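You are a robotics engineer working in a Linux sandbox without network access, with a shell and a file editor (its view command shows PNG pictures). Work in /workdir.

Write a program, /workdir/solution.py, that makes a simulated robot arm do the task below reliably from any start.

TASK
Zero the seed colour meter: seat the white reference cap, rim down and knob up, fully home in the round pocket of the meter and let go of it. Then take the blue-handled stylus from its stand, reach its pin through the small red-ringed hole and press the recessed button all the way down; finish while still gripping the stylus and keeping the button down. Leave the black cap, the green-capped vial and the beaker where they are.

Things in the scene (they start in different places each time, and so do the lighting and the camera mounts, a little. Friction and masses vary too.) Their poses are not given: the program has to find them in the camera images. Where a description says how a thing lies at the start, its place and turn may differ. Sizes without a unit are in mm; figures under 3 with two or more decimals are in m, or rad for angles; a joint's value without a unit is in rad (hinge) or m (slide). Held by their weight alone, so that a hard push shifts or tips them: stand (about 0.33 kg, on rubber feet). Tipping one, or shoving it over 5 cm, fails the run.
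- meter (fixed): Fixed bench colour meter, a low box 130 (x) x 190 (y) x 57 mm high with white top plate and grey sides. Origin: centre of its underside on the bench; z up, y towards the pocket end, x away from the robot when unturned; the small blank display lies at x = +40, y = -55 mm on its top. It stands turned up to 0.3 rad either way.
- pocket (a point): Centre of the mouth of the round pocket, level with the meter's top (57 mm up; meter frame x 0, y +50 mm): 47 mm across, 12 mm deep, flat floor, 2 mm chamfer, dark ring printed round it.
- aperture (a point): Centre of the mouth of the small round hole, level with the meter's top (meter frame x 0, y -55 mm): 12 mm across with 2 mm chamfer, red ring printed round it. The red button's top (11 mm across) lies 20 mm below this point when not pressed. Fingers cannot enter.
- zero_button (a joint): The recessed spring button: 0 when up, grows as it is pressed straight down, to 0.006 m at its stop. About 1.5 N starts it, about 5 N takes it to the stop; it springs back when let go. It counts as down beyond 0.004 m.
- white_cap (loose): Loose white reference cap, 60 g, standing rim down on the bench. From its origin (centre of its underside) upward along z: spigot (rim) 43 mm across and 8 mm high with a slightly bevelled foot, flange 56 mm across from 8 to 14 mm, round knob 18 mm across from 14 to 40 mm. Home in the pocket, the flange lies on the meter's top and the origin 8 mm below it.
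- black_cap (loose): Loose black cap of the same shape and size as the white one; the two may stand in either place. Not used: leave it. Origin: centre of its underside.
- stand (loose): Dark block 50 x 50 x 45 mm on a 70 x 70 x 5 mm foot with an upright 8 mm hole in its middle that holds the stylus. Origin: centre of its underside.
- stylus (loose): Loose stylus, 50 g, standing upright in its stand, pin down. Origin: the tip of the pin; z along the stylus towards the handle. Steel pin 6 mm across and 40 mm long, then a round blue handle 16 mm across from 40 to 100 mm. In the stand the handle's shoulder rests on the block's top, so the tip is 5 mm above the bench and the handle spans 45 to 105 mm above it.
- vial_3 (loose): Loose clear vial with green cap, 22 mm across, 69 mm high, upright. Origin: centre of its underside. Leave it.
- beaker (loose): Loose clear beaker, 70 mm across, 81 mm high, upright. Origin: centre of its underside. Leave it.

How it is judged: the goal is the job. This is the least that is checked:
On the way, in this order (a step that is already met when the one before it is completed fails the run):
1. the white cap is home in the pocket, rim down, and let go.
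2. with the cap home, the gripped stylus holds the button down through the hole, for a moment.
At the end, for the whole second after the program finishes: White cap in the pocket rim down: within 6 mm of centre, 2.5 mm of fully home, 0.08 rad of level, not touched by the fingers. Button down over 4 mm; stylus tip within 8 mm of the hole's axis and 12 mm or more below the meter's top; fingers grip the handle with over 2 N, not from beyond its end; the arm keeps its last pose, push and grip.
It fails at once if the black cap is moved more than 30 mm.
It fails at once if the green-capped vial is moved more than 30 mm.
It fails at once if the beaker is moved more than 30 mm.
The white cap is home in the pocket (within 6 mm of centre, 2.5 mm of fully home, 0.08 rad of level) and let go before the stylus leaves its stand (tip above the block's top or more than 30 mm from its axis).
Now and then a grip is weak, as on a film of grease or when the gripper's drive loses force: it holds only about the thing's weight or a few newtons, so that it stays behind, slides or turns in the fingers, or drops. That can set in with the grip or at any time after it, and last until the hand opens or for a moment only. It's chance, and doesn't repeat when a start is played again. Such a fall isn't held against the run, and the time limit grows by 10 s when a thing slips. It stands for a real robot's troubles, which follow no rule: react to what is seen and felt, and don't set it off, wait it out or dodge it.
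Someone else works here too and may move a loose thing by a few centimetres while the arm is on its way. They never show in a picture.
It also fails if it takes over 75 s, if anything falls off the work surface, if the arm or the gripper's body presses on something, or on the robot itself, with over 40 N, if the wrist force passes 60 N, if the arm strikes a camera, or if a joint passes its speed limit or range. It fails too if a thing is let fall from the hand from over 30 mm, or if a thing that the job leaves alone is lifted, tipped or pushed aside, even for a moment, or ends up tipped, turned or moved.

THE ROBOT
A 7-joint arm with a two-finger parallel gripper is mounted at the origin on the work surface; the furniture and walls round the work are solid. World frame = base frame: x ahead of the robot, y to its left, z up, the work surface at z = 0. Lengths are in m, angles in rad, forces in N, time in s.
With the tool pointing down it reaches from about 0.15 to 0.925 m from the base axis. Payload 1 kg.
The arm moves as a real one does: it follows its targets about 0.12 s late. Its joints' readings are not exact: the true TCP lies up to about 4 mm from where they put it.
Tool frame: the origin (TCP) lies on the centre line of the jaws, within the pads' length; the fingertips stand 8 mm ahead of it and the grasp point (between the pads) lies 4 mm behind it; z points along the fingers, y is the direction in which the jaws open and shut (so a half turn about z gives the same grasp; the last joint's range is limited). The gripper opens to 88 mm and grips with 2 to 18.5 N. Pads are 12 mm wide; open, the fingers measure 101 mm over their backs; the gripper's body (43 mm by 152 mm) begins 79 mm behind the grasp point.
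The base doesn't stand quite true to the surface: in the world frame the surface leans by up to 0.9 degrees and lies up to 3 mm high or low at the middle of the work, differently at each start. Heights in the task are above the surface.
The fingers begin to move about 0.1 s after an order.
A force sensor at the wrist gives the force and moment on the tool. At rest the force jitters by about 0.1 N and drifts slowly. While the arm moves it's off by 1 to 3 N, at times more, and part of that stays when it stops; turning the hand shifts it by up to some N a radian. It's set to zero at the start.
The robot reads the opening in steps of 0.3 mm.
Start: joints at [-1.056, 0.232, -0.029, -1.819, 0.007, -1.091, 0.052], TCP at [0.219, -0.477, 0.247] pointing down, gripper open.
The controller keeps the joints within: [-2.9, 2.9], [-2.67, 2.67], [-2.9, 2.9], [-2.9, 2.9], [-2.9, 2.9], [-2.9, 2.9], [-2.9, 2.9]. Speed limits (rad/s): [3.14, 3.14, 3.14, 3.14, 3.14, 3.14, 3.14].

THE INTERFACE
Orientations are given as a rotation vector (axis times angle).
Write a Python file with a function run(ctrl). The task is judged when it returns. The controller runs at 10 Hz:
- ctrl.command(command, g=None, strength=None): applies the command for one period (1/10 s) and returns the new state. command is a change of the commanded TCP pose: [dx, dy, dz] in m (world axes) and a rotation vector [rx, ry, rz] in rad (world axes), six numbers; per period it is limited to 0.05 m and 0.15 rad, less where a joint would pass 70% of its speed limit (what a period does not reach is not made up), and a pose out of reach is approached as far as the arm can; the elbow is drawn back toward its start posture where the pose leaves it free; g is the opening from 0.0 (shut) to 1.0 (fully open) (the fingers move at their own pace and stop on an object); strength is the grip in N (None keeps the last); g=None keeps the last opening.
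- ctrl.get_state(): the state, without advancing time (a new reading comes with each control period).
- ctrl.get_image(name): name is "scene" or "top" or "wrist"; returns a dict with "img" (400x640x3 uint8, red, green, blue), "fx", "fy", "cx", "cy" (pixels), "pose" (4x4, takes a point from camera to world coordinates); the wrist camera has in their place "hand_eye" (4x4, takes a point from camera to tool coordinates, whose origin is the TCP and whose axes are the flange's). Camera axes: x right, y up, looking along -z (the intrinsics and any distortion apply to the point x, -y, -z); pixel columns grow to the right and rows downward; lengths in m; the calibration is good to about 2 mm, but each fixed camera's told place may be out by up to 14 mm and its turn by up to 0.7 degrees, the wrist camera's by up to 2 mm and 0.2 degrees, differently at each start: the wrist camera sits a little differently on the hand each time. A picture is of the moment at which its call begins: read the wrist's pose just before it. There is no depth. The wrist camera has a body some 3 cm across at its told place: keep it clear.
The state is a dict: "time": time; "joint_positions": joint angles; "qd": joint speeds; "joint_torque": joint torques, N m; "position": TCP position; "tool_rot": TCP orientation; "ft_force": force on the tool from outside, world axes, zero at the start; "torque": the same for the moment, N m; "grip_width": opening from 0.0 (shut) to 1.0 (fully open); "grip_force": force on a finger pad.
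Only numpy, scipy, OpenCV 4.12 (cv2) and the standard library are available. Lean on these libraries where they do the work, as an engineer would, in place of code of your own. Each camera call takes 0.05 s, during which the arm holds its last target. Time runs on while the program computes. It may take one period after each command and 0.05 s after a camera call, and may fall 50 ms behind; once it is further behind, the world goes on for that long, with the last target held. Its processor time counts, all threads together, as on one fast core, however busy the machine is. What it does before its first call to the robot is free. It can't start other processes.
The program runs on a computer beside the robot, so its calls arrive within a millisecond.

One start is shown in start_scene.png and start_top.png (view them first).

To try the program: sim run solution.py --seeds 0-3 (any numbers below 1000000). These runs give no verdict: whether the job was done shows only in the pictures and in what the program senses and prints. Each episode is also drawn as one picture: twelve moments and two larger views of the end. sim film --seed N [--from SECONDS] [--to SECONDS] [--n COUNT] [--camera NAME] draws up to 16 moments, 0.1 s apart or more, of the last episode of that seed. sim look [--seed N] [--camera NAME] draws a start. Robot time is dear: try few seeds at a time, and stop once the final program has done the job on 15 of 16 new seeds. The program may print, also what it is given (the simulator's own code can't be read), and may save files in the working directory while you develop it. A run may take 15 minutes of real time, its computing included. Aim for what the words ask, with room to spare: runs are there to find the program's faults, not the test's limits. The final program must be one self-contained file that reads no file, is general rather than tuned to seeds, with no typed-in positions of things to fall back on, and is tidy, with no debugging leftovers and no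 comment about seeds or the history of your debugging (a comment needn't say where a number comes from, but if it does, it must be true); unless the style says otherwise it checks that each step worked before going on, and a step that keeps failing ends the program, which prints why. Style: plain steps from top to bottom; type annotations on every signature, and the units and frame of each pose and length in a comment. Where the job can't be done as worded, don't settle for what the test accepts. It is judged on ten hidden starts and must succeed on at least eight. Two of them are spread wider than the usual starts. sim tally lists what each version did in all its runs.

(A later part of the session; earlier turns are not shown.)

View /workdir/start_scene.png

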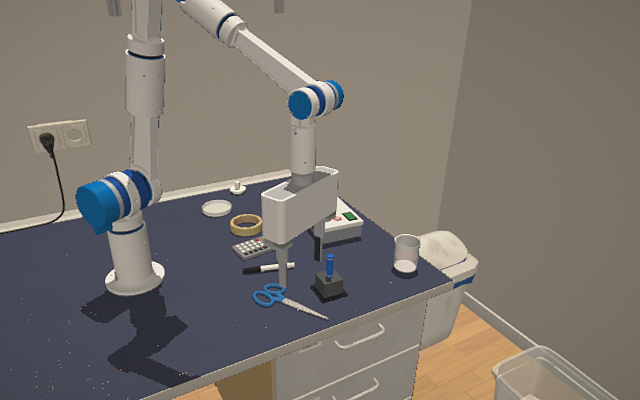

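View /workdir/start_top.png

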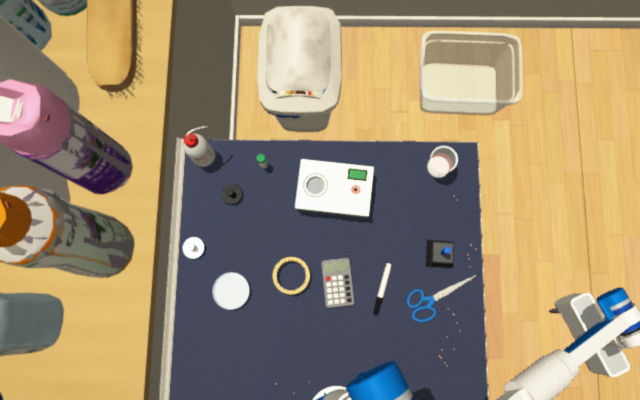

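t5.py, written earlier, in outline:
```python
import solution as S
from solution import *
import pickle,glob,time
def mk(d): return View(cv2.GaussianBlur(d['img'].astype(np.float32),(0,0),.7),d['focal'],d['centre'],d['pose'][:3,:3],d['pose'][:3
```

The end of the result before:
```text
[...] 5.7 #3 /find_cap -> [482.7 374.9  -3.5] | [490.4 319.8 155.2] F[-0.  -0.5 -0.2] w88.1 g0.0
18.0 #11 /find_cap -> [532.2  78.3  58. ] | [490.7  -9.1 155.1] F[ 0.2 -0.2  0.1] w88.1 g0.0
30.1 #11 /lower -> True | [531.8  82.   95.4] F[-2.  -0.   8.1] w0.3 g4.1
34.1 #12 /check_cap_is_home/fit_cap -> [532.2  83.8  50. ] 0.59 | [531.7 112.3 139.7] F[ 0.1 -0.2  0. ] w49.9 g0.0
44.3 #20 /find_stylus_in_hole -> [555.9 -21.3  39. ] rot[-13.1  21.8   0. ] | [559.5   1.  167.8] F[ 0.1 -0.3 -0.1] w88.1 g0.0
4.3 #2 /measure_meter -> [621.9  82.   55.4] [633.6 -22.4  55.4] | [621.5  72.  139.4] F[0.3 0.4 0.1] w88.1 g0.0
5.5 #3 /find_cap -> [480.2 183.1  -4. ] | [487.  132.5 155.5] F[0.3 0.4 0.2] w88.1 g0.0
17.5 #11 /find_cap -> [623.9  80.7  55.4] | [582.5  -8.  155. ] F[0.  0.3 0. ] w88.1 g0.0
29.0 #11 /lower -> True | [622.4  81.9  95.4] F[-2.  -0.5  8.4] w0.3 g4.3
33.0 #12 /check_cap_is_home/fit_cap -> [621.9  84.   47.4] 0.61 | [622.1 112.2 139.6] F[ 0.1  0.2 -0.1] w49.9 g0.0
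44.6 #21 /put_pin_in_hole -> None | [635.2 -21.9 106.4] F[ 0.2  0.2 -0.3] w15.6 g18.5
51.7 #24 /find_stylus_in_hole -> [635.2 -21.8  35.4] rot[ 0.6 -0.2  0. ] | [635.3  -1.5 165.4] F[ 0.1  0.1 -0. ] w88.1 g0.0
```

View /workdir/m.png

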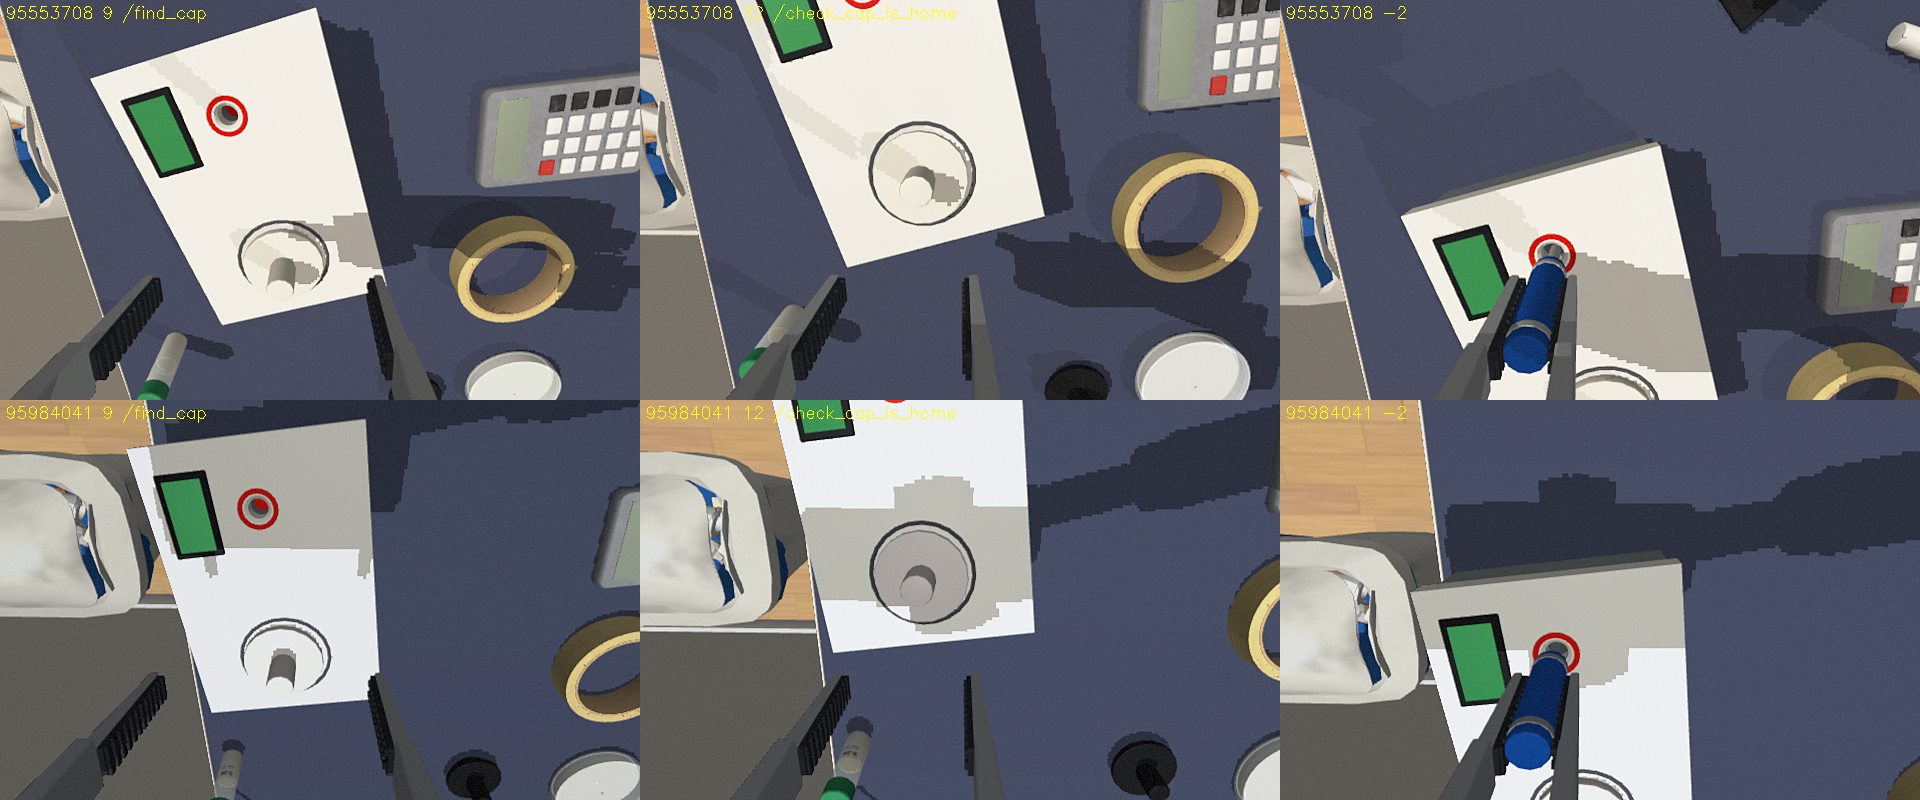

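```bash
cd /workdir; python3 -c "
from t5 import *
D,L=pickle.load(open('d/a_460_266.pkl','rb'))
a=cv2.resize(D['top'][0]['img'][110:190,155:235],None,fx=8,fy=8);b=cv2.resize(D['scene'][0]['img'][115:195,280:360],None,fx=8,fy=8)
M=pickle.load(open('old/r_88382117.pkl','rb'));c=np.pad(M[4][1]['img'],((0,240),(0,0),(0,0)))
cv2.imwrite('m.png',np.hstack([a,b,c])[...,::-1])"
for s in $(seq 50 129); do f=$(sim look --seed $s --camera top | awk '{print $2}'); mv $f tops/$s.png; done
cat > t8.py <<'E'
from t5 import *
P=np.array([[-0.0188,0.9891,-0.1463,0.305],[-0.9998,-0.0188,0.0016,0.0317],[-0.0011,0.1463,0.9892,1.434],[0,0,0,1]])
I=[];R=[];sc=[]
fs=S.find_spot
def w(*a):
    r=fs(*a);sc.append(r[1]);return r
S.find_spot=w
for s in range(10,130):
    im=cv2.imread(f'tops/{s}.png');v=mk(dict(img=im[...,::-1],focal=np.array([545.15]*2),centre=np.array([325.18,203.96]),pose=P))
    c=spot_cap(v,SEARCH_CENTRE,SEARCH_HALF_SIZE);t=spot_stylus(v,SEARCH_CENTRE,SEARCH_HALF_SIZE);m=spot_meter(v)
    b,_=fs(v,v.redness(),level_grid(np.array([.66,.38,0]),(.05,.06)),(0,.012),(.03,.034))
    R.append((round(level_distance(b,c),3),s,(c-b)*1e3))
    I.append(np.hstack([cv2.getRectSubPix(im,(36,36),tuple(v.project(p))) for p in (c+.014*Z,t+.09*Z,m.pocket,m.aperture)]))
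print(sorted(R,key=lambda r:r[0])[:8]);print(np.min(sc[::2]),np.min(sc[1::2]))
cv2.imwrite('m1.png',cv2.resize(np.vstack([np.hstack(I[k:k+8]) for k in range(0,120,8)]),None,fx=1.5,fy=1.5))
E
python3 t8.py
```

View /workdir/m.png

View /workdir/m1.png

```text
[(0.145, 67, array([-120.,  -82.,    0.])), (0.149, 89, array([ -60., -136.,    0.])), (0.151, 33, array([-110., -104.,    0.])), (0.151, 118, array([ -76., -130.,    0.])), (0.153, 28, array([ -52., -144.,    0.])), (0.154, 31, array([-110., -108.,    0.])), (0.163, 116, array([-108., -122.,    0.])), (0.168, 56, array([-132., -104.,    0.]))]
0.47379738092422485 0.13434477150440216
```

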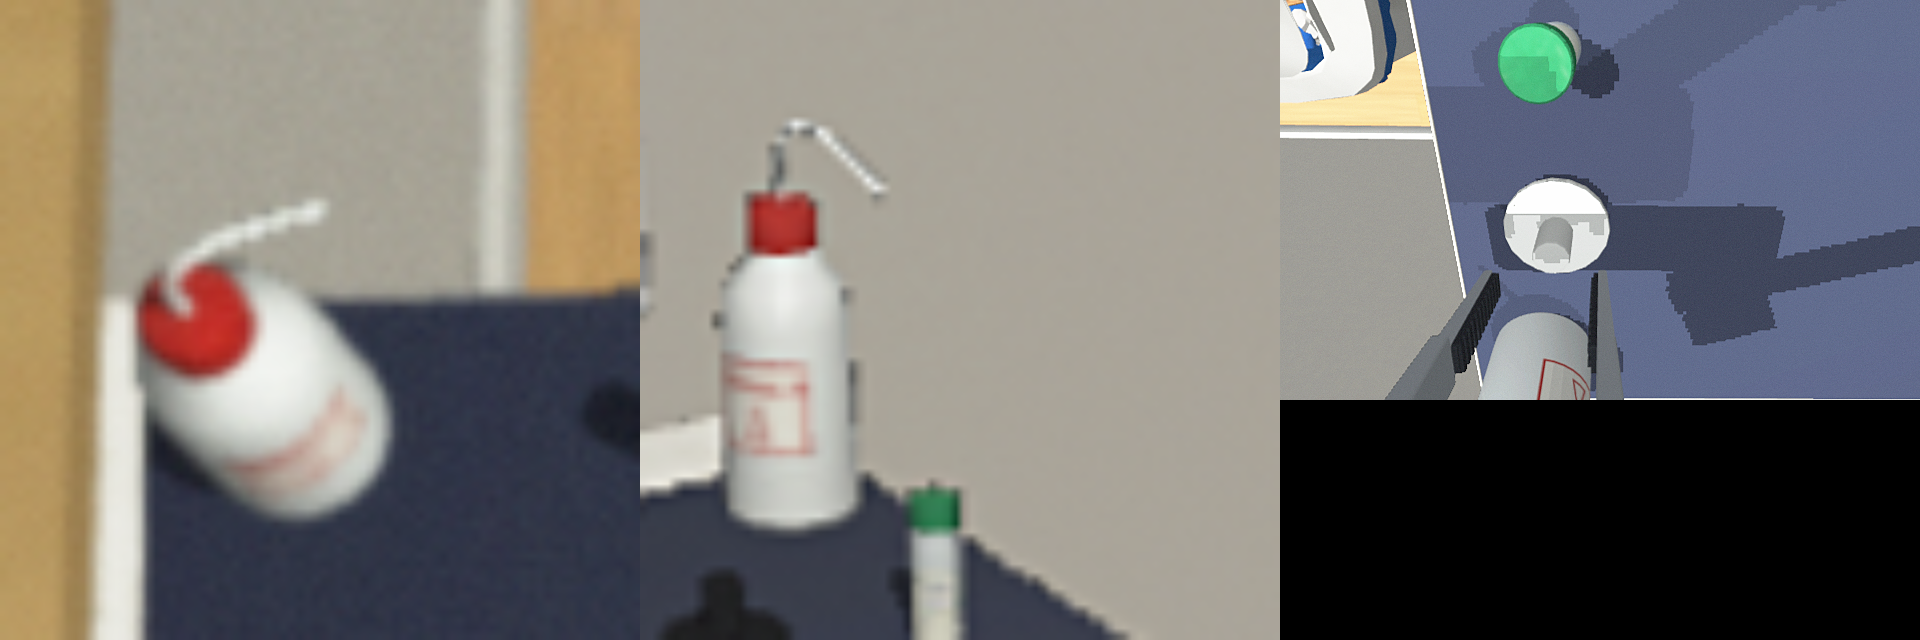

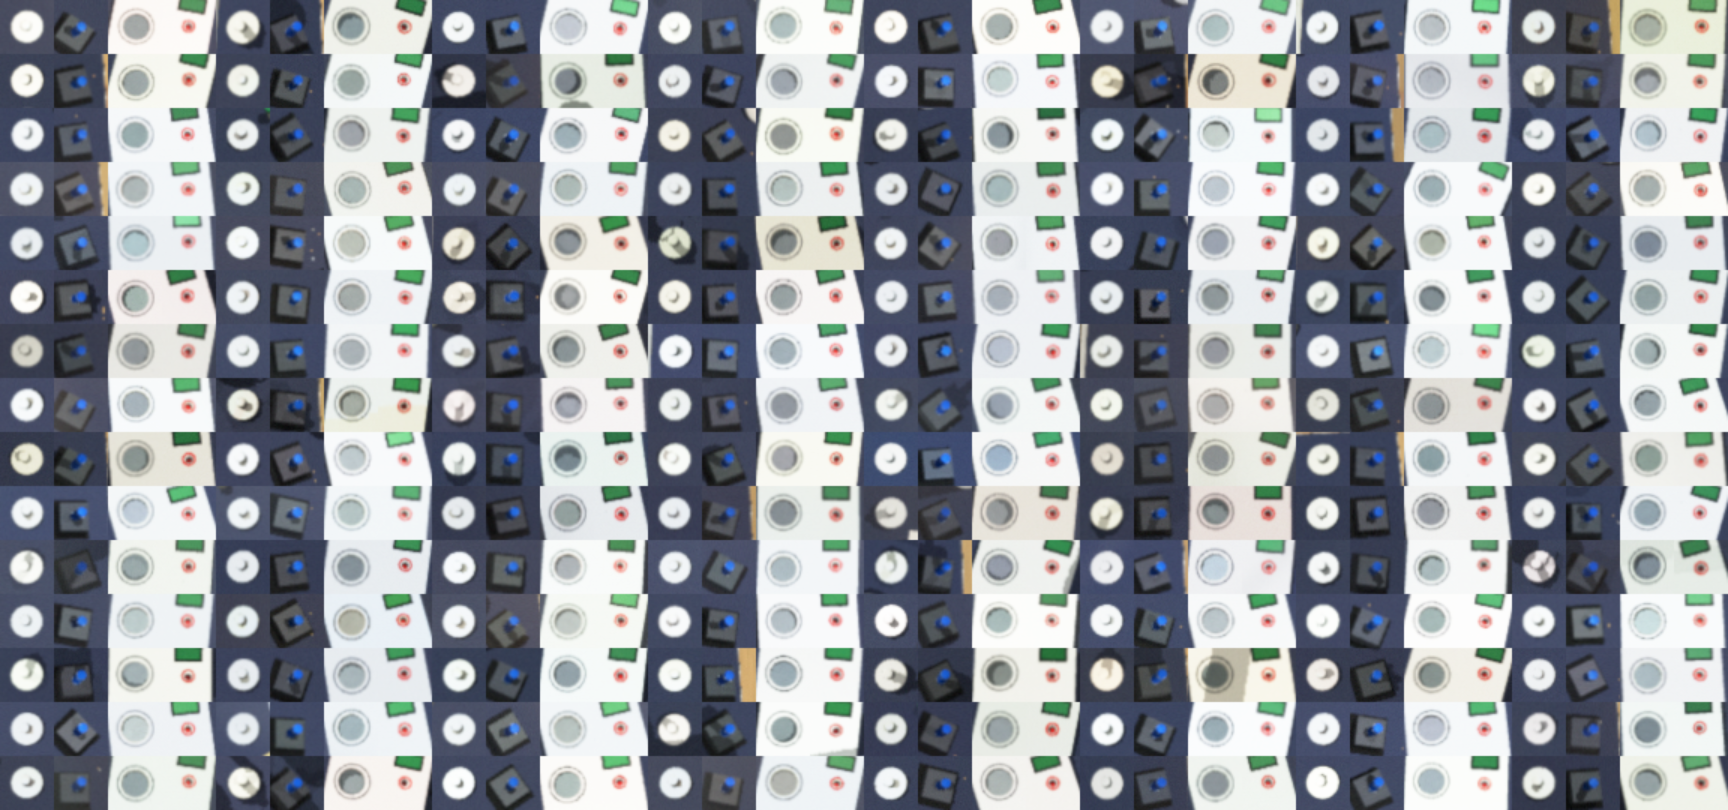

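```bash
cd /workdir; sed -n '1,100p;280,700p' solution.py; awk 'length>110' solution.py
```

```text
"""Zero the seed colour meter: seat the white cap, then hold the button down with the stylus.

The top camera finds things roughly, the wrist camera measures them, and the wrist
force guides the two insertions.

Lengths are in m, angles in rad and forces in N. Points, offsets and rotations are in
the world frame unless their comment names another.
"""

from collections.abc import Callable, Sequence
from dataclasses import dataclass
from typing import Any

import cv2
import numpy as np
from scipy.optimize import least_squares
from scipy.spatial.transform import Rotation

Array = np.ndarray
X, Y, Z = np.eye(3)  # world axes

# Meter (m, meter frame).
METER_HALF_SIZE = np.array([0.065, 0.095])
METER_HEIGHT = 0.057
POCKET_Y, APERTURE_Y = 0.050, -0.055
DARK_RING = (0.030, 0.032)  # inner and outer radius
RED_RING = (0.0092, 0.012)  # inner and outer radius
CAP_HOME_DEPTH = 0.008  # cap's origin below the meter's top
BUTTON_DEPTH = 0.020  # free button below the meter's top
BUTTON_TRAVEL = 0.006

# Cap (m, cap frame).
FLANGE_RADIUS, FLANGE_BOTTOM, FLANGE_TOP = 0.028, 0.008, 0.014
KNOB_RADIUS, KNOB_TOP = 0.009, 0.040
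CAP_GRIP_HEIGHT = 0.027  # where the TCP goes

# Stylus (m, stylus frame).
HANDLE_RADIUS = 0.0077  # as the blue shows in pictures
BLUE_BOTTOM, HANDLE_TOP = 0.048, 0.100  # the blue part above the lower steel band
STYLUS_GRIP_HEIGHT = 0.064  # where the TCP goes
TIP_IN_STAND = 0.005  # m above the bench

# Tool orientations (tool to world). The jaws open along x and the camera is on the
# right, which turns the hand's narrow side to the wall on the left. The caps stand
# near that wall, so there the hand also leans away from it.
UPRIGHT = Rotation.from_matrix(np.column_stack([-Y, -X, -Z]))
LEANING = Rotation.from_rotvec(0.15 * X) * UPRIGHT
NO_LEAN = Rotation.identity()  # of an upright stylus (stylus to world)

# Region searched in the top picture (m, world): the bench within reach ahead.
SEARCH_CENTRE = 0.48 * X
SEARCH_HALF_SIZE = (0.30, 0.45)
MAP_STEP = 0.002  # m per cell of a bird's-eye map

# Least scores at which a thing counts as seen.
MIN_WHITE_CONTRAST = 0.2
MIN_BLUE_CONTRAST = 0.08
MIN_RING_EDGES = 0.3
MIN_CAP_OUTLINE = 0.4
MAX_HANDLE_MISFIT = 2.5  # pixels

PERIOD = 0.1  # s
FULL_OPENING, RELEASE_OPENING = 0.088, 0.05  # m between the pads
FINGERTIP = 0.008  # m ahead of the TCP
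GRIP_FORCE = 18.5  # N
TOUCH_FORCE = 4.0  # N
PRESS_FORCE = 7.5  # N, well over what takes the button to its stop
BUMP_FORCE = 25.0  # N
CARRY_HEIGHT = 0.038  # m from the meter's top up to a carried thing; clears vial and beaker
TRAVEL_HEIGHT = 0.14  # m, world z of the empty hand's TCP; clears the stylus in its stand
ATTEMPTS = 4


class StepFailed(Exception):
    """A step did not work, but the hand can safely open and try again."""


class GiveUp(Exception):
    """The job cannot go on."""


@dataclass
class Meter:
    """Centres of the mouths of the meter's two holes (m, world)."""

    pocket: Array
    aperture: Array


def at_height(point: Array, z: float) -> Array:
    """The point (m, world) with its z (m) replaced."""
    return np.array([point[0], point[1], z])


def level_distance(a: Array, b: Array) -> float:
    """Distance (m) between two points (m, world), seen from above."""
    return float(np.linalg.norm((a - b)[:2]))


# ---------------------------------------------------------------------------- pictures
    window = level_grid(np.zeros(3), METER_HALF_SIZE + 0.04)
    best_contrast, meter = MIN_WHITE_CONTRAST, None
    for yaw in np.linspace(-0.5, 0.5, 11):
        turn = Rotation.from_rotvec(yaw * Z).as_matrix()  # meter to world
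        outside = (np.abs(window @ turn)[..., :2] - METER_HALF_SIZE).max(axis=2)  # m
        plate, border = outside < 0, (outside > 0) & (outside < 0.012)
        contrast = cv2.filter2D(white, -1, plate / plate.sum() - border / border.sum())
        if contrast.max() > best_contrast:
            best_contrast, centre = contrast.max(), cells.reshape(-1, 3)[contrast.argmax()]
            meter = Meter(centre + POCKET_Y * turn @ Y, centre + APERTURE_Y * turn @ Y)
    return meter


# ------------------------------------------------------------------------------- robot


class Robot:
    """Moves, grips and pictures on top of the 10 Hz controller."""

    def __init__(self, ctrl: Any) -> None:
        self.ctrl = ctrl
        self.free_force = np.zeros(3)  # N, world: the wrist's reading when nothing is touched

    def position(self) -> Array:
        """TCP (m, world)."""
        return np.array(self.ctrl.get_state()["position"])

    def rotation(self) -> Rotation:
        """Tool to world."""
        return Rotation.from_rotvec(self.ctrl.get_state()["tool_rot"])

    def force(self) -> Array:
        """Contact force on the tool (N, world)."""
        return self.ctrl.get_state()["ft_force"] - self.free_force

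    def is_holding(self) -> bool:
        """Whether the jaws stand about a knob's or a handle's width apart."""
        return 0.010 < self.ctrl.get_state()["grip_width"] * FULL_OPENING < 0.023

    def is_gripping_firmly(self) -> bool:
        return self.is_holding() and self.ctrl.get_state()["grip_force"] > 0.75 * GRIP_FORCE

    def look(self, camera: str = "wrist") -> View:
        tool = np.eye(4)  # tool to world
        tool[:3, :3], tool[:3, 3] = self.rotation().as_matrix(), self.position()
        shot = self.ctrl.get_image(camera)
        pose = tool @ shot["hand_eye"] if camera == "wrist" else shot["pose"]  # camera to world
        img = cv2.GaussianBlur(shot["img"].astype(np.float32), (0, 0), 0.7)
        return View(img, np.array([shot["fx"], shot["fy"]]), np.array([shot["cx"], shot["cy"]]),
                    pose[:3, :3], pose[:3, 3])

    def shift(self, offset: Array) -> None:
        """Shift the commanded TCP by an offset (m, world) in one period."""
        self.ctrl.command(np.r_[offset, 0, 0, 0])

    def settle(self, periods: int = 3) -> None:
        for _ in range(periods):
            self.shift(np.zeros(3))

    def zero_force(self) -> None:
        self.free_force = np.array(self.ctrl.get_state()["ft_force"])

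    def set_jaws(self, opening: float) -> None:
        """Order an opening (m) and give the fingers time to get there."""
        share = opening / FULL_OPENING
        travel = abs(share - self.ctrl.get_state()["grip_width"])
        if travel > 0.01:
            self.ctrl.command(np.zeros(6), share, GRIP_FORCE)
            self.settle(2 + round(4 * travel))

    def move(self, goal: Array, rotation: Rotation | None = None) -> None:
        """Glide to a TCP position (m, world) and, if given, a rotation (tool to world)."""
        carrying = self.is_holding()
        offset = goal - self.position()
        turn = np.zeros(3) if rotation is None else (rotation * self.rotation().inv()).as_rotvec()
        distance = np.linalg.norm(offset)
        speed, acceleration, turn_rate = 0.25, 1.2, 0.7  # mean m/s, peak m/s^2, mean rad/s
        duration = max(distance / speed, np.pi * np.sqrt(distance / (2 * acceleration)),
                       np.linalg.norm(turn) / turn_rate, PERIOD)  # s
        phases = np.linspace(0, np.pi, int(np.ceil(duration / PERIOD)) + 1)
        for share in np.diff(-np.cos(phases) / 2):
            self.ctrl.command(share * np.r_[offset, turn])
            if np.linalg.norm(self.force()) > BUMP_FORCE:
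                self.shift(-2 * share * offset)
                raise GiveUp("the hand ran into something")
            if carrying and not self.is_holding():
                break
        self.settle()
        if carrying and not self.is_holding():
            raise StepFailed("it slipped out of the fingers")

    def lower(self, distance: float, force: float) -> bool:
        """Creep down by up to a distance (m), yielding sideways; True if a force (N) stopped it."""
        floor = self.position()[2] - distance  # m, world z
        step, slack, give = 0.001, 1.5, 0.0002  # m per period, N, m per N
        for _ in range(round(distance / step) + 8):
            felt = self.force()
            if felt[2] > force or self.position()[2] < floor + step:
                break
            sideways = at_height(felt - np.clip(felt, -slack, slack), 0)
            self.shift(np.clip(give * sideways, -step, step) - step * Z)
        self.settle(2)
        return self.force()[2] > 0.8 * force

    def let_go(self) -> None:
        """Ease off any push, open the jaws and rise clear."""
        for _ in range(10):
            if self.force()[2] < 1.2:  # N
                break
            self.shift(0.0008 * Z)
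            self.settle(1)
        self.set_jaws(RELEASE_OPENING)
        self.move(at_height(self.position(), max(TRAVEL_HEIGHT, self.position()[2])))


def insert(robot: Robot, mouth: Array, depth: float, overshoot: float) -> bool:
    """Feel the held thing at least a depth (m) into a hole, trying to the sides if it is blocked.

    mouth is the TCP position (m, world) that puts the thing's lower end in the hole's mouth.
    Unless it meets the bottom, the hand goes on by overshoot (m).
    """
    gap = 0.005  # m above the mouth
    for side in (0 * Y, Y, -Y, X, -X, 2 * Y, -2 * Y):
        if robot.position()[2] < mouth[2] + gap:
            robot.move(robot.position() + 2 * gap * Z)
        robot.move(mouth + 0.004 * side + gap * Z)
        robot.zero_force()
        robot.lower(gap + depth + overshoot, TOUCH_FORCE)
        if not robot.is_holding():
            raise StepFailed("it slipped out of the fingers at the hole")
        if robot.position()[2] < mouth[2] - depth:
            return True
    return False


# ------------------------------------------------------------- step 1: find the meter


def measure_meter(robot: Robot, meter: Meter) -> Meter:
    """Refine the meter's place from its two printed rings, in a high view and then a low one."""
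    for viewpoint in (0.12 * Z - 0.03 * Y, 0.085 * Z - 0.01 * Y):  # m, from the pocket
        robot.move(meter.pocket + viewpoint, UPRIGHT)
        view = robot.look()
        red = view.redness()
        rough, _ = find_spot(view, red, level_grid(meter.aperture, (0.08, 0.08)), RED_RING, (0.015, 0.02))
        aperture, red_edges = fit_ring(view, red, RED_RING, rough, [0.004 * X, 0.004 * Y])
        rough = aperture + meter.pocket - meter.aperture
        pocket, dark_edges = fit_ring(view, -view.log_whiteness(), DARK_RING, rough,
                                      [0.016 * X, 0.008 * Y, 0.008 * view.towards_eye(rough)])
        if min(red_edges, dark_edges) < MIN_RING_EDGES:
            raise GiveUp("the rings on the meter are not to be seen")
        # The rings' known spacing tells how far below the camera they lie.
        rays = np.array([pocket, aperture]) - view.eye
        rays /= -rays[:, 2:]
        drop = (POCKET_Y - APERTURE_Y) / np.linalg.norm(rays[0] - rays[1])  # m
        meter = Meter(*(view.eye + drop * rays))
    return meter


# --------------------------------------------------------------- step 2: seat the cap


def find_cap(robot: Robot, meter: Meter, near: Array) -> Array:
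    """Look round a point (m, world) for the white cap's origin (m, world), on bench or meter."""
    robot.set_jaws(FULL_OPENING)
    on_meter, most_shown = None, MIN_CAP_OUTLINE
    for offset in (-0.05 * Y, 0.04 * X - 0.02 * Y, -0.04 * X - 0.09 * Y):  # m, world
        robot.move(at_height(near + offset, TRAVEL_HEIGHT + 0.015), LEANING)
        view = robot.look()
        rough = spot_cap(view, near, (0.13, 0.13))
        if rough is not None:
            cap, shown = fit_cap(view, rough, [0.004 * X, 0.004 * Y, 0.012 * view.towards_eye(rough)])
            if shown > MIN_CAP_OUTLINE:
                return cap
        if level_distance(near, meter.pocket) < 0.15:
            cap, shown = fit_cap(view, meter.pocket, [0.06 * X, 0.06 * Y])
            if shown > most_shown:
                on_meter, most_shown = cap, shown
    if on_meter is None:
        raise GiveUp("no upright white cap is to be seen")
    return on_meter


def measure_cap(robot: Robot, guess: Array) -> Array:
    """Origin (m, world) of a standing cap that should be within a few mm of a guess (m, world)."""
    view = robot.look()
    cap, shown = fit_cap(view, guess, [0.005 * X, 0.005 * Y, 0.006 * view.towards_eye(guess)])
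    if shown < MIN_CAP_OUTLINE:
        raise StepFailed("the cap is no longer where it was")
    return cap


def cap_in_hand(robot: Robot, hold: Array) -> Array:
    """Update the offset (m, world) from the TCP to the held cap's origin for any slide."""
    guess = robot.position() + hold - 0.007 * Z
    cap, shown = fit_cap(robot.look(), guess, [0.002 * X, 0.004 * Y, 0.012 * Z])
    return cap - robot.position() if shown > MIN_CAP_OUTLINE else hold


def pick_up_cap(robot: Robot, meter: Meter, cap: Array) -> Array:
    """Lift the cap (origin in m, world) by its knob; returns its offset from the TCP (m, world)."""
    robot.move(at_height(cap, TRAVEL_HEIGHT))
    robot.set_jaws(0.04)
    robot.move(cap + (KNOB_TOP + 0.025) * Z)
    cap = measure_cap(robot, cap)
    robot.move(cap + (CAP_GRIP_HEIGHT + 0.004) * Z)
    robot.zero_force()
    robot.lower(0.004, TOUCH_FORCE)
    cap = measure_cap(robot, cap)
    robot.set_jaws(0)
    if not robot.is_holding():
        raise StepFailed("the fingers missed the knob")
    gripped = measure_cap(robot, cap) - robot.position()

    lift = 0.015  # m
    just_clear = robot.position() + lift * Z
    for height in (just_clear[2], meter.pocket[2] + CARRY_HEIGHT - gripped[2]):
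        robot.move(at_height(just_clear, height))
        hold = cap_in_hand(robot, gripped)
        if np.linalg.norm(hold - gripped) > 0.005 or not robot.is_gripping_firmly():
            robot.move(just_clear)
            robot.lower(lift, TOUCH_FORCE)
            raise StepFailed("the grip on the knob is weak")
    return hold


def put_cap_in_pocket(robot: Robot, meter: Meter, hold: Array) -> None:
    """Seat and release the cap, whose origin is at an offset (m, world) from the TCP."""
    robot.move(meter.pocket + CARRY_HEIGHT * Z - hold)
    hold = cap_in_hand(robot, hold)
    if not insert(robot, meter.pocket - hold, depth=CAP_HOME_DEPTH - 0.0015, overshoot=0.008):
        raise StepFailed("the cap does not go into the pocket")
    robot.let_go()


def straighten_cap_in_pocket(robot: Robot, meter: Meter) -> None:
    """Bring home a cap that fell into the pocket and may lie cocked on its edge."""
    above = at_height(meter.pocket, TRAVEL_HEIGHT)
    # Squeezing the knob from two directions stands it upright in the middle.
    for rotation in (UPRIGHT, Rotation.from_rotvec(np.pi / 2 * Z) * UPRIGHT):
        robot.move(above, rotation)
        robot.move(meter.pocket + (CAP_GRIP_HEIGHT + 0.002) * Z)
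        robot.zero_force()
        robot.set_jaws(0)
        if not robot.is_holding():
            raise StepFailed("it stands neither on the bench nor in the pocket")
        robot.let_go()

    # Push on the knob with the shut fingers and feel how high it stands.
    on_knob = meter.pocket + (KNOB_TOP - CAP_HOME_DEPTH + FINGERTIP) * Z  # TCP, m, world
    robot.set_jaws(0)
    robot.move(on_knob + 0.011 * Z)
    robot.zero_force()
    if not robot.lower(0.018, TOUCH_FORCE) or robot.position()[2] > on_knob[2] + 0.0025:
        raise StepFailed("it does not settle in the pocket")
    robot.move(above)


def check_cap_is_home(robot: Robot, meter: Meter) -> None:
    """Look whether the released cap has stayed in the middle of the pocket."""
    robot.set_jaws(RELEASE_OPENING)
    robot.move(at_height(meter.pocket + 0.03 * Y, TRAVEL_HEIGHT), UPRIGHT)
    cap, shown = fit_cap(robot.look(), meter.pocket - CAP_HOME_DEPTH * Z, [0.015 * X, 0.015 * Y])
    if shown < MIN_CAP_OUTLINE or level_distance(cap, meter.pocket) > 0.004:
        raise StepFailed("the cap is not seen in the middle of the pocket")


def seat_cap(robot: Robot, meter: Meter, near: Array) -> None:
    """Bring the white cap, last seen near a point (m, world), home and let go of it."""
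    for _ in range(ATTEMPTS):
        try:
            cap = find_cap(robot, meter, near)
            if level_distance(cap, meter.pocket) < 0.012:
                straighten_cap_in_pocket(robot, meter)
            else:
                hold = pick_up_cap(robot, meter, cap)
                put_cap_in_pocket(robot, meter, hold)
            check_cap_is_home(robot, meter)
            return
        except StepFailed as reason:
            print(f"Cap: {reason}.")
            robot.let_go()
            near = robot.position()
    raise GiveUp(f"the cap was not seated in {ATTEMPTS} attempts")


# ----------------------------------------------------------- step 3: press the button


@dataclass
class StylusGrip:
    """How the stylus sat in the hand when the fingers closed; its axis is the tool's."""

    tip: Array  # m, tool frame
    bias: Array  # pixels: seen minus expected extents of the handle between the fingers


def find_stylus_in_stand(robot: Robot, near: Array) -> Array:
    """Tip (m, world) of the stylus standing near a point (m, world), from two views."""
    camera_overhead = 0.024 * X + 0.085 * Y  # m, world: from the wrist camera to the TCP
    robot.move(at_height(near + 0.5 * camera_overhead, TRAVEL_HEIGHT + 0.06), UPRIGHT)
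    rough = spot_stylus(robot.look(), near, (0.09, 0.09))
    if rough is None:
        raise StepFailed("it is not to be seen at its stand")
    robot.move(at_height(rough + camera_overhead, TRAVEL_HEIGHT))
    overhead = robot.look()
    robot.move(at_height(rough, TRAVEL_HEIGHT))
    slanted = robot.look()
    seen = np.concatenate([seen_handle(view, rough + HANDLE_TOP * Z) for view in (overhead, slanted)])

    def misfit(unknowns: Array) -> Array:
        """Unknowns (m, world): the tip, and the shift along x that a yaw error gives the first view."""
        tip, shift = unknowns[:3], unknowns[3] * X
        return np.r_[expected_handle(overhead, tip + shift, NO_LEAN),
                     expected_handle(slanted, tip, NO_LEAN)] - seen

    fit = fit_handle(misfit, np.r_[rough, 0], 0.001)
    if fit is None or abs(fit[2] - TIP_IN_STAND) > 0.016 or abs(fit[3]) > 0.006:
        raise StepFailed("it is not seen standing still in its stand")
    return fit[:3]


def find_stylus_in_hole(robot: Robot, meter: Meter) -> tuple[Array, Rotation]:
    """Tip (m, world) and lean (stylus to world) of a stylus left leaning in the meter's hole."""
    robot.set_jaws(FULL_OPENING)
    robot.move(meter.aperture + 0.02 * Y + 0.11 * Z, UPRIGHT)
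    view = robot.look()
    seen = seen_handle(view, meter.aperture + BLUE_BOTTOM * Z)

    def pose(tilt: Array) -> tuple[Array, Rotation]:
        """The pin pivots halfway down the hole; tilt is about world x and y (rad)."""
        lean = Rotation.from_rotvec([*tilt, 0])
        return meter.aperture - BUTTON_DEPTH / 2 * (Z + lean.apply(Z)), lean

    def misfit(tilt: Array) -> Array:
        return expected_handle(view, *pose(tilt)) - seen

    fit = fit_handle(misfit, np.zeros(2), 0.02)
    if fit is None:
        raise GiveUp("the stylus has fallen beside the hole")
    return pose(fit)


def grip_stylus(robot: Robot, tip: Array, lean: Rotation) -> StylusGrip:
    """Grip well down the handle of a stylus with this tip (m, world) and lean (stylus to world)."""
    axis, jaw_direction = lean.apply([Z, X])
    robot.move(tip + (HANDLE_TOP + 0.02) * axis, lean * UPRIGHT)
    view = robot.look()
    moved = seen_handle(view, tip + HANDLE_TOP * axis) - expected_handle(view, tip, lean)  # pixels
    if np.abs(moved).mean() > 6:
        raise StepFailed("it is no longer where it was")
    robot.move(tip + STYLUS_GRIP_HEIGHT * axis)
    robot.zero_force()
    robot.set_jaws(0)
    if not robot.is_holding():
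        raise StepFailed("the fingers missed the handle")

    view = robot.look()
    seen = seen_handle(view, robot.position())

    def misfit(shift: Array) -> Array:
        """Closing draws the handle to the middle of the jaws, by a shift (m)."""
        return expected_handle(view, tip + shift * jaw_direction, lean) - seen

    drawn = fit_handle(misfit, np.zeros(1), 0.001)
    if drawn is not None:
        tip = tip + drawn * jaw_direction
    bias = np.clip(seen - expected_handle(view, tip, lean), -3, 3)
    return StylusGrip(robot.rotation().inv().apply(tip - robot.position()), bias)


def stylus_in_hand(robot: Robot, grip: StylusGrip) -> tuple[Array, Rotation]:
    """Tip (m, world) and lean (stylus to world) of the held stylus, after any slide or turn seen."""
    tcp, tool, view = robot.position(), robot.rotation(), robot.look()
    seen = seen_handle(view, tcp) - grip.bias
    pivot = np.array([0, 0, -0.01])  # m, tool frame: where the pads meet the handle

    def pose(slide: float, turn: float) -> tuple[Array, Rotation]:
        """After a slide (m) out of the fingers and a turn (rad) between the pads."""
        turned = Rotation.from_euler("y", turn)  # tool frame
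        tip = pivot + turned.apply(grip.tip + [0, 0, slide] - pivot)  # m, tool frame
        return tcp + tool.apply(tip), tool * turned * UPRIGHT.inv()

    def misfit(slip: Array) -> Array:
        return expected_handle(view, *pose(*slip)) - seen

    unmoved = np.abs(misfit(np.zeros(2))).max() < 3  # pixels
    slip = None if unmoved else fit_handle(misfit, np.zeros(2), (0.001, 0.02))
    return pose(0, 0) if slip is None else pose(*slip)


def draw_stylus(robot: Robot, meter: Meter, grip: StylusGrip) -> None:
    """Pull the stylus out of its stand, checking the grip while the pin is still in the block."""
    start, _ = stylus_in_hand(robot, grip)
    lift = 0.02  # m
    robot.move(robot.position() + lift * Z)
    tip, _ = stylus_in_hand(robot, grip)
    if tip[2] < start[2] + lift - 0.005 or not robot.is_gripping_firmly():
        robot.lower(lift, TOUCH_FORCE)
        raise StepFailed("the grip on the handle is weak")
    robot.move(robot.position() + (meter.aperture[2] + CARRY_HEIGHT - tip[2]) * Z)


def put_pin_in_hole(robot: Robot, meter: Meter, grip: StylusGrip) -> None:
    """Carry the stylus over, measure the hole afresh from above it, and feel the pin in."""
    robot.move(meter.aperture + CARRY_HEIGHT * Z - UPRIGHT.apply(grip.tip))
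    view = robot.look()
    aperture, edges = fit_ring(view, view.redness(), RED_RING, meter.aperture, [0.005 * X, 0.005 * Y])
    if edges > MIN_RING_EDGES:
        meter.aperture = aperture
    tip, lean = stylus_in_hand(robot, grip)
    to_tcp = lean.inv().apply(robot.position() - tip)  # m, world, once the stylus is upright
    if lean.magnitude() > 0.01:
        robot.move(tip + to_tcp, lean.inv() * robot.rotation())
    if not insert(robot, meter.aperture + to_tcp, depth=0.008, overshoot=0.004):
        raise GiveUp("the pin does not go into the hole")


def push_button(robot: Robot, meter: Meter, grip: StylusGrip) -> None:
    """With the pin in the hole, push until the button is on its stop, and check that it stays."""
    stop = meter.aperture[2] - BUTTON_DEPTH - BUTTON_TRAVEL  # m, world z of the tip
def fit_handle(misfit: Callable[[Array], Array], guess: Array, scale: float | Sequence[float]) -> Array | None:
```

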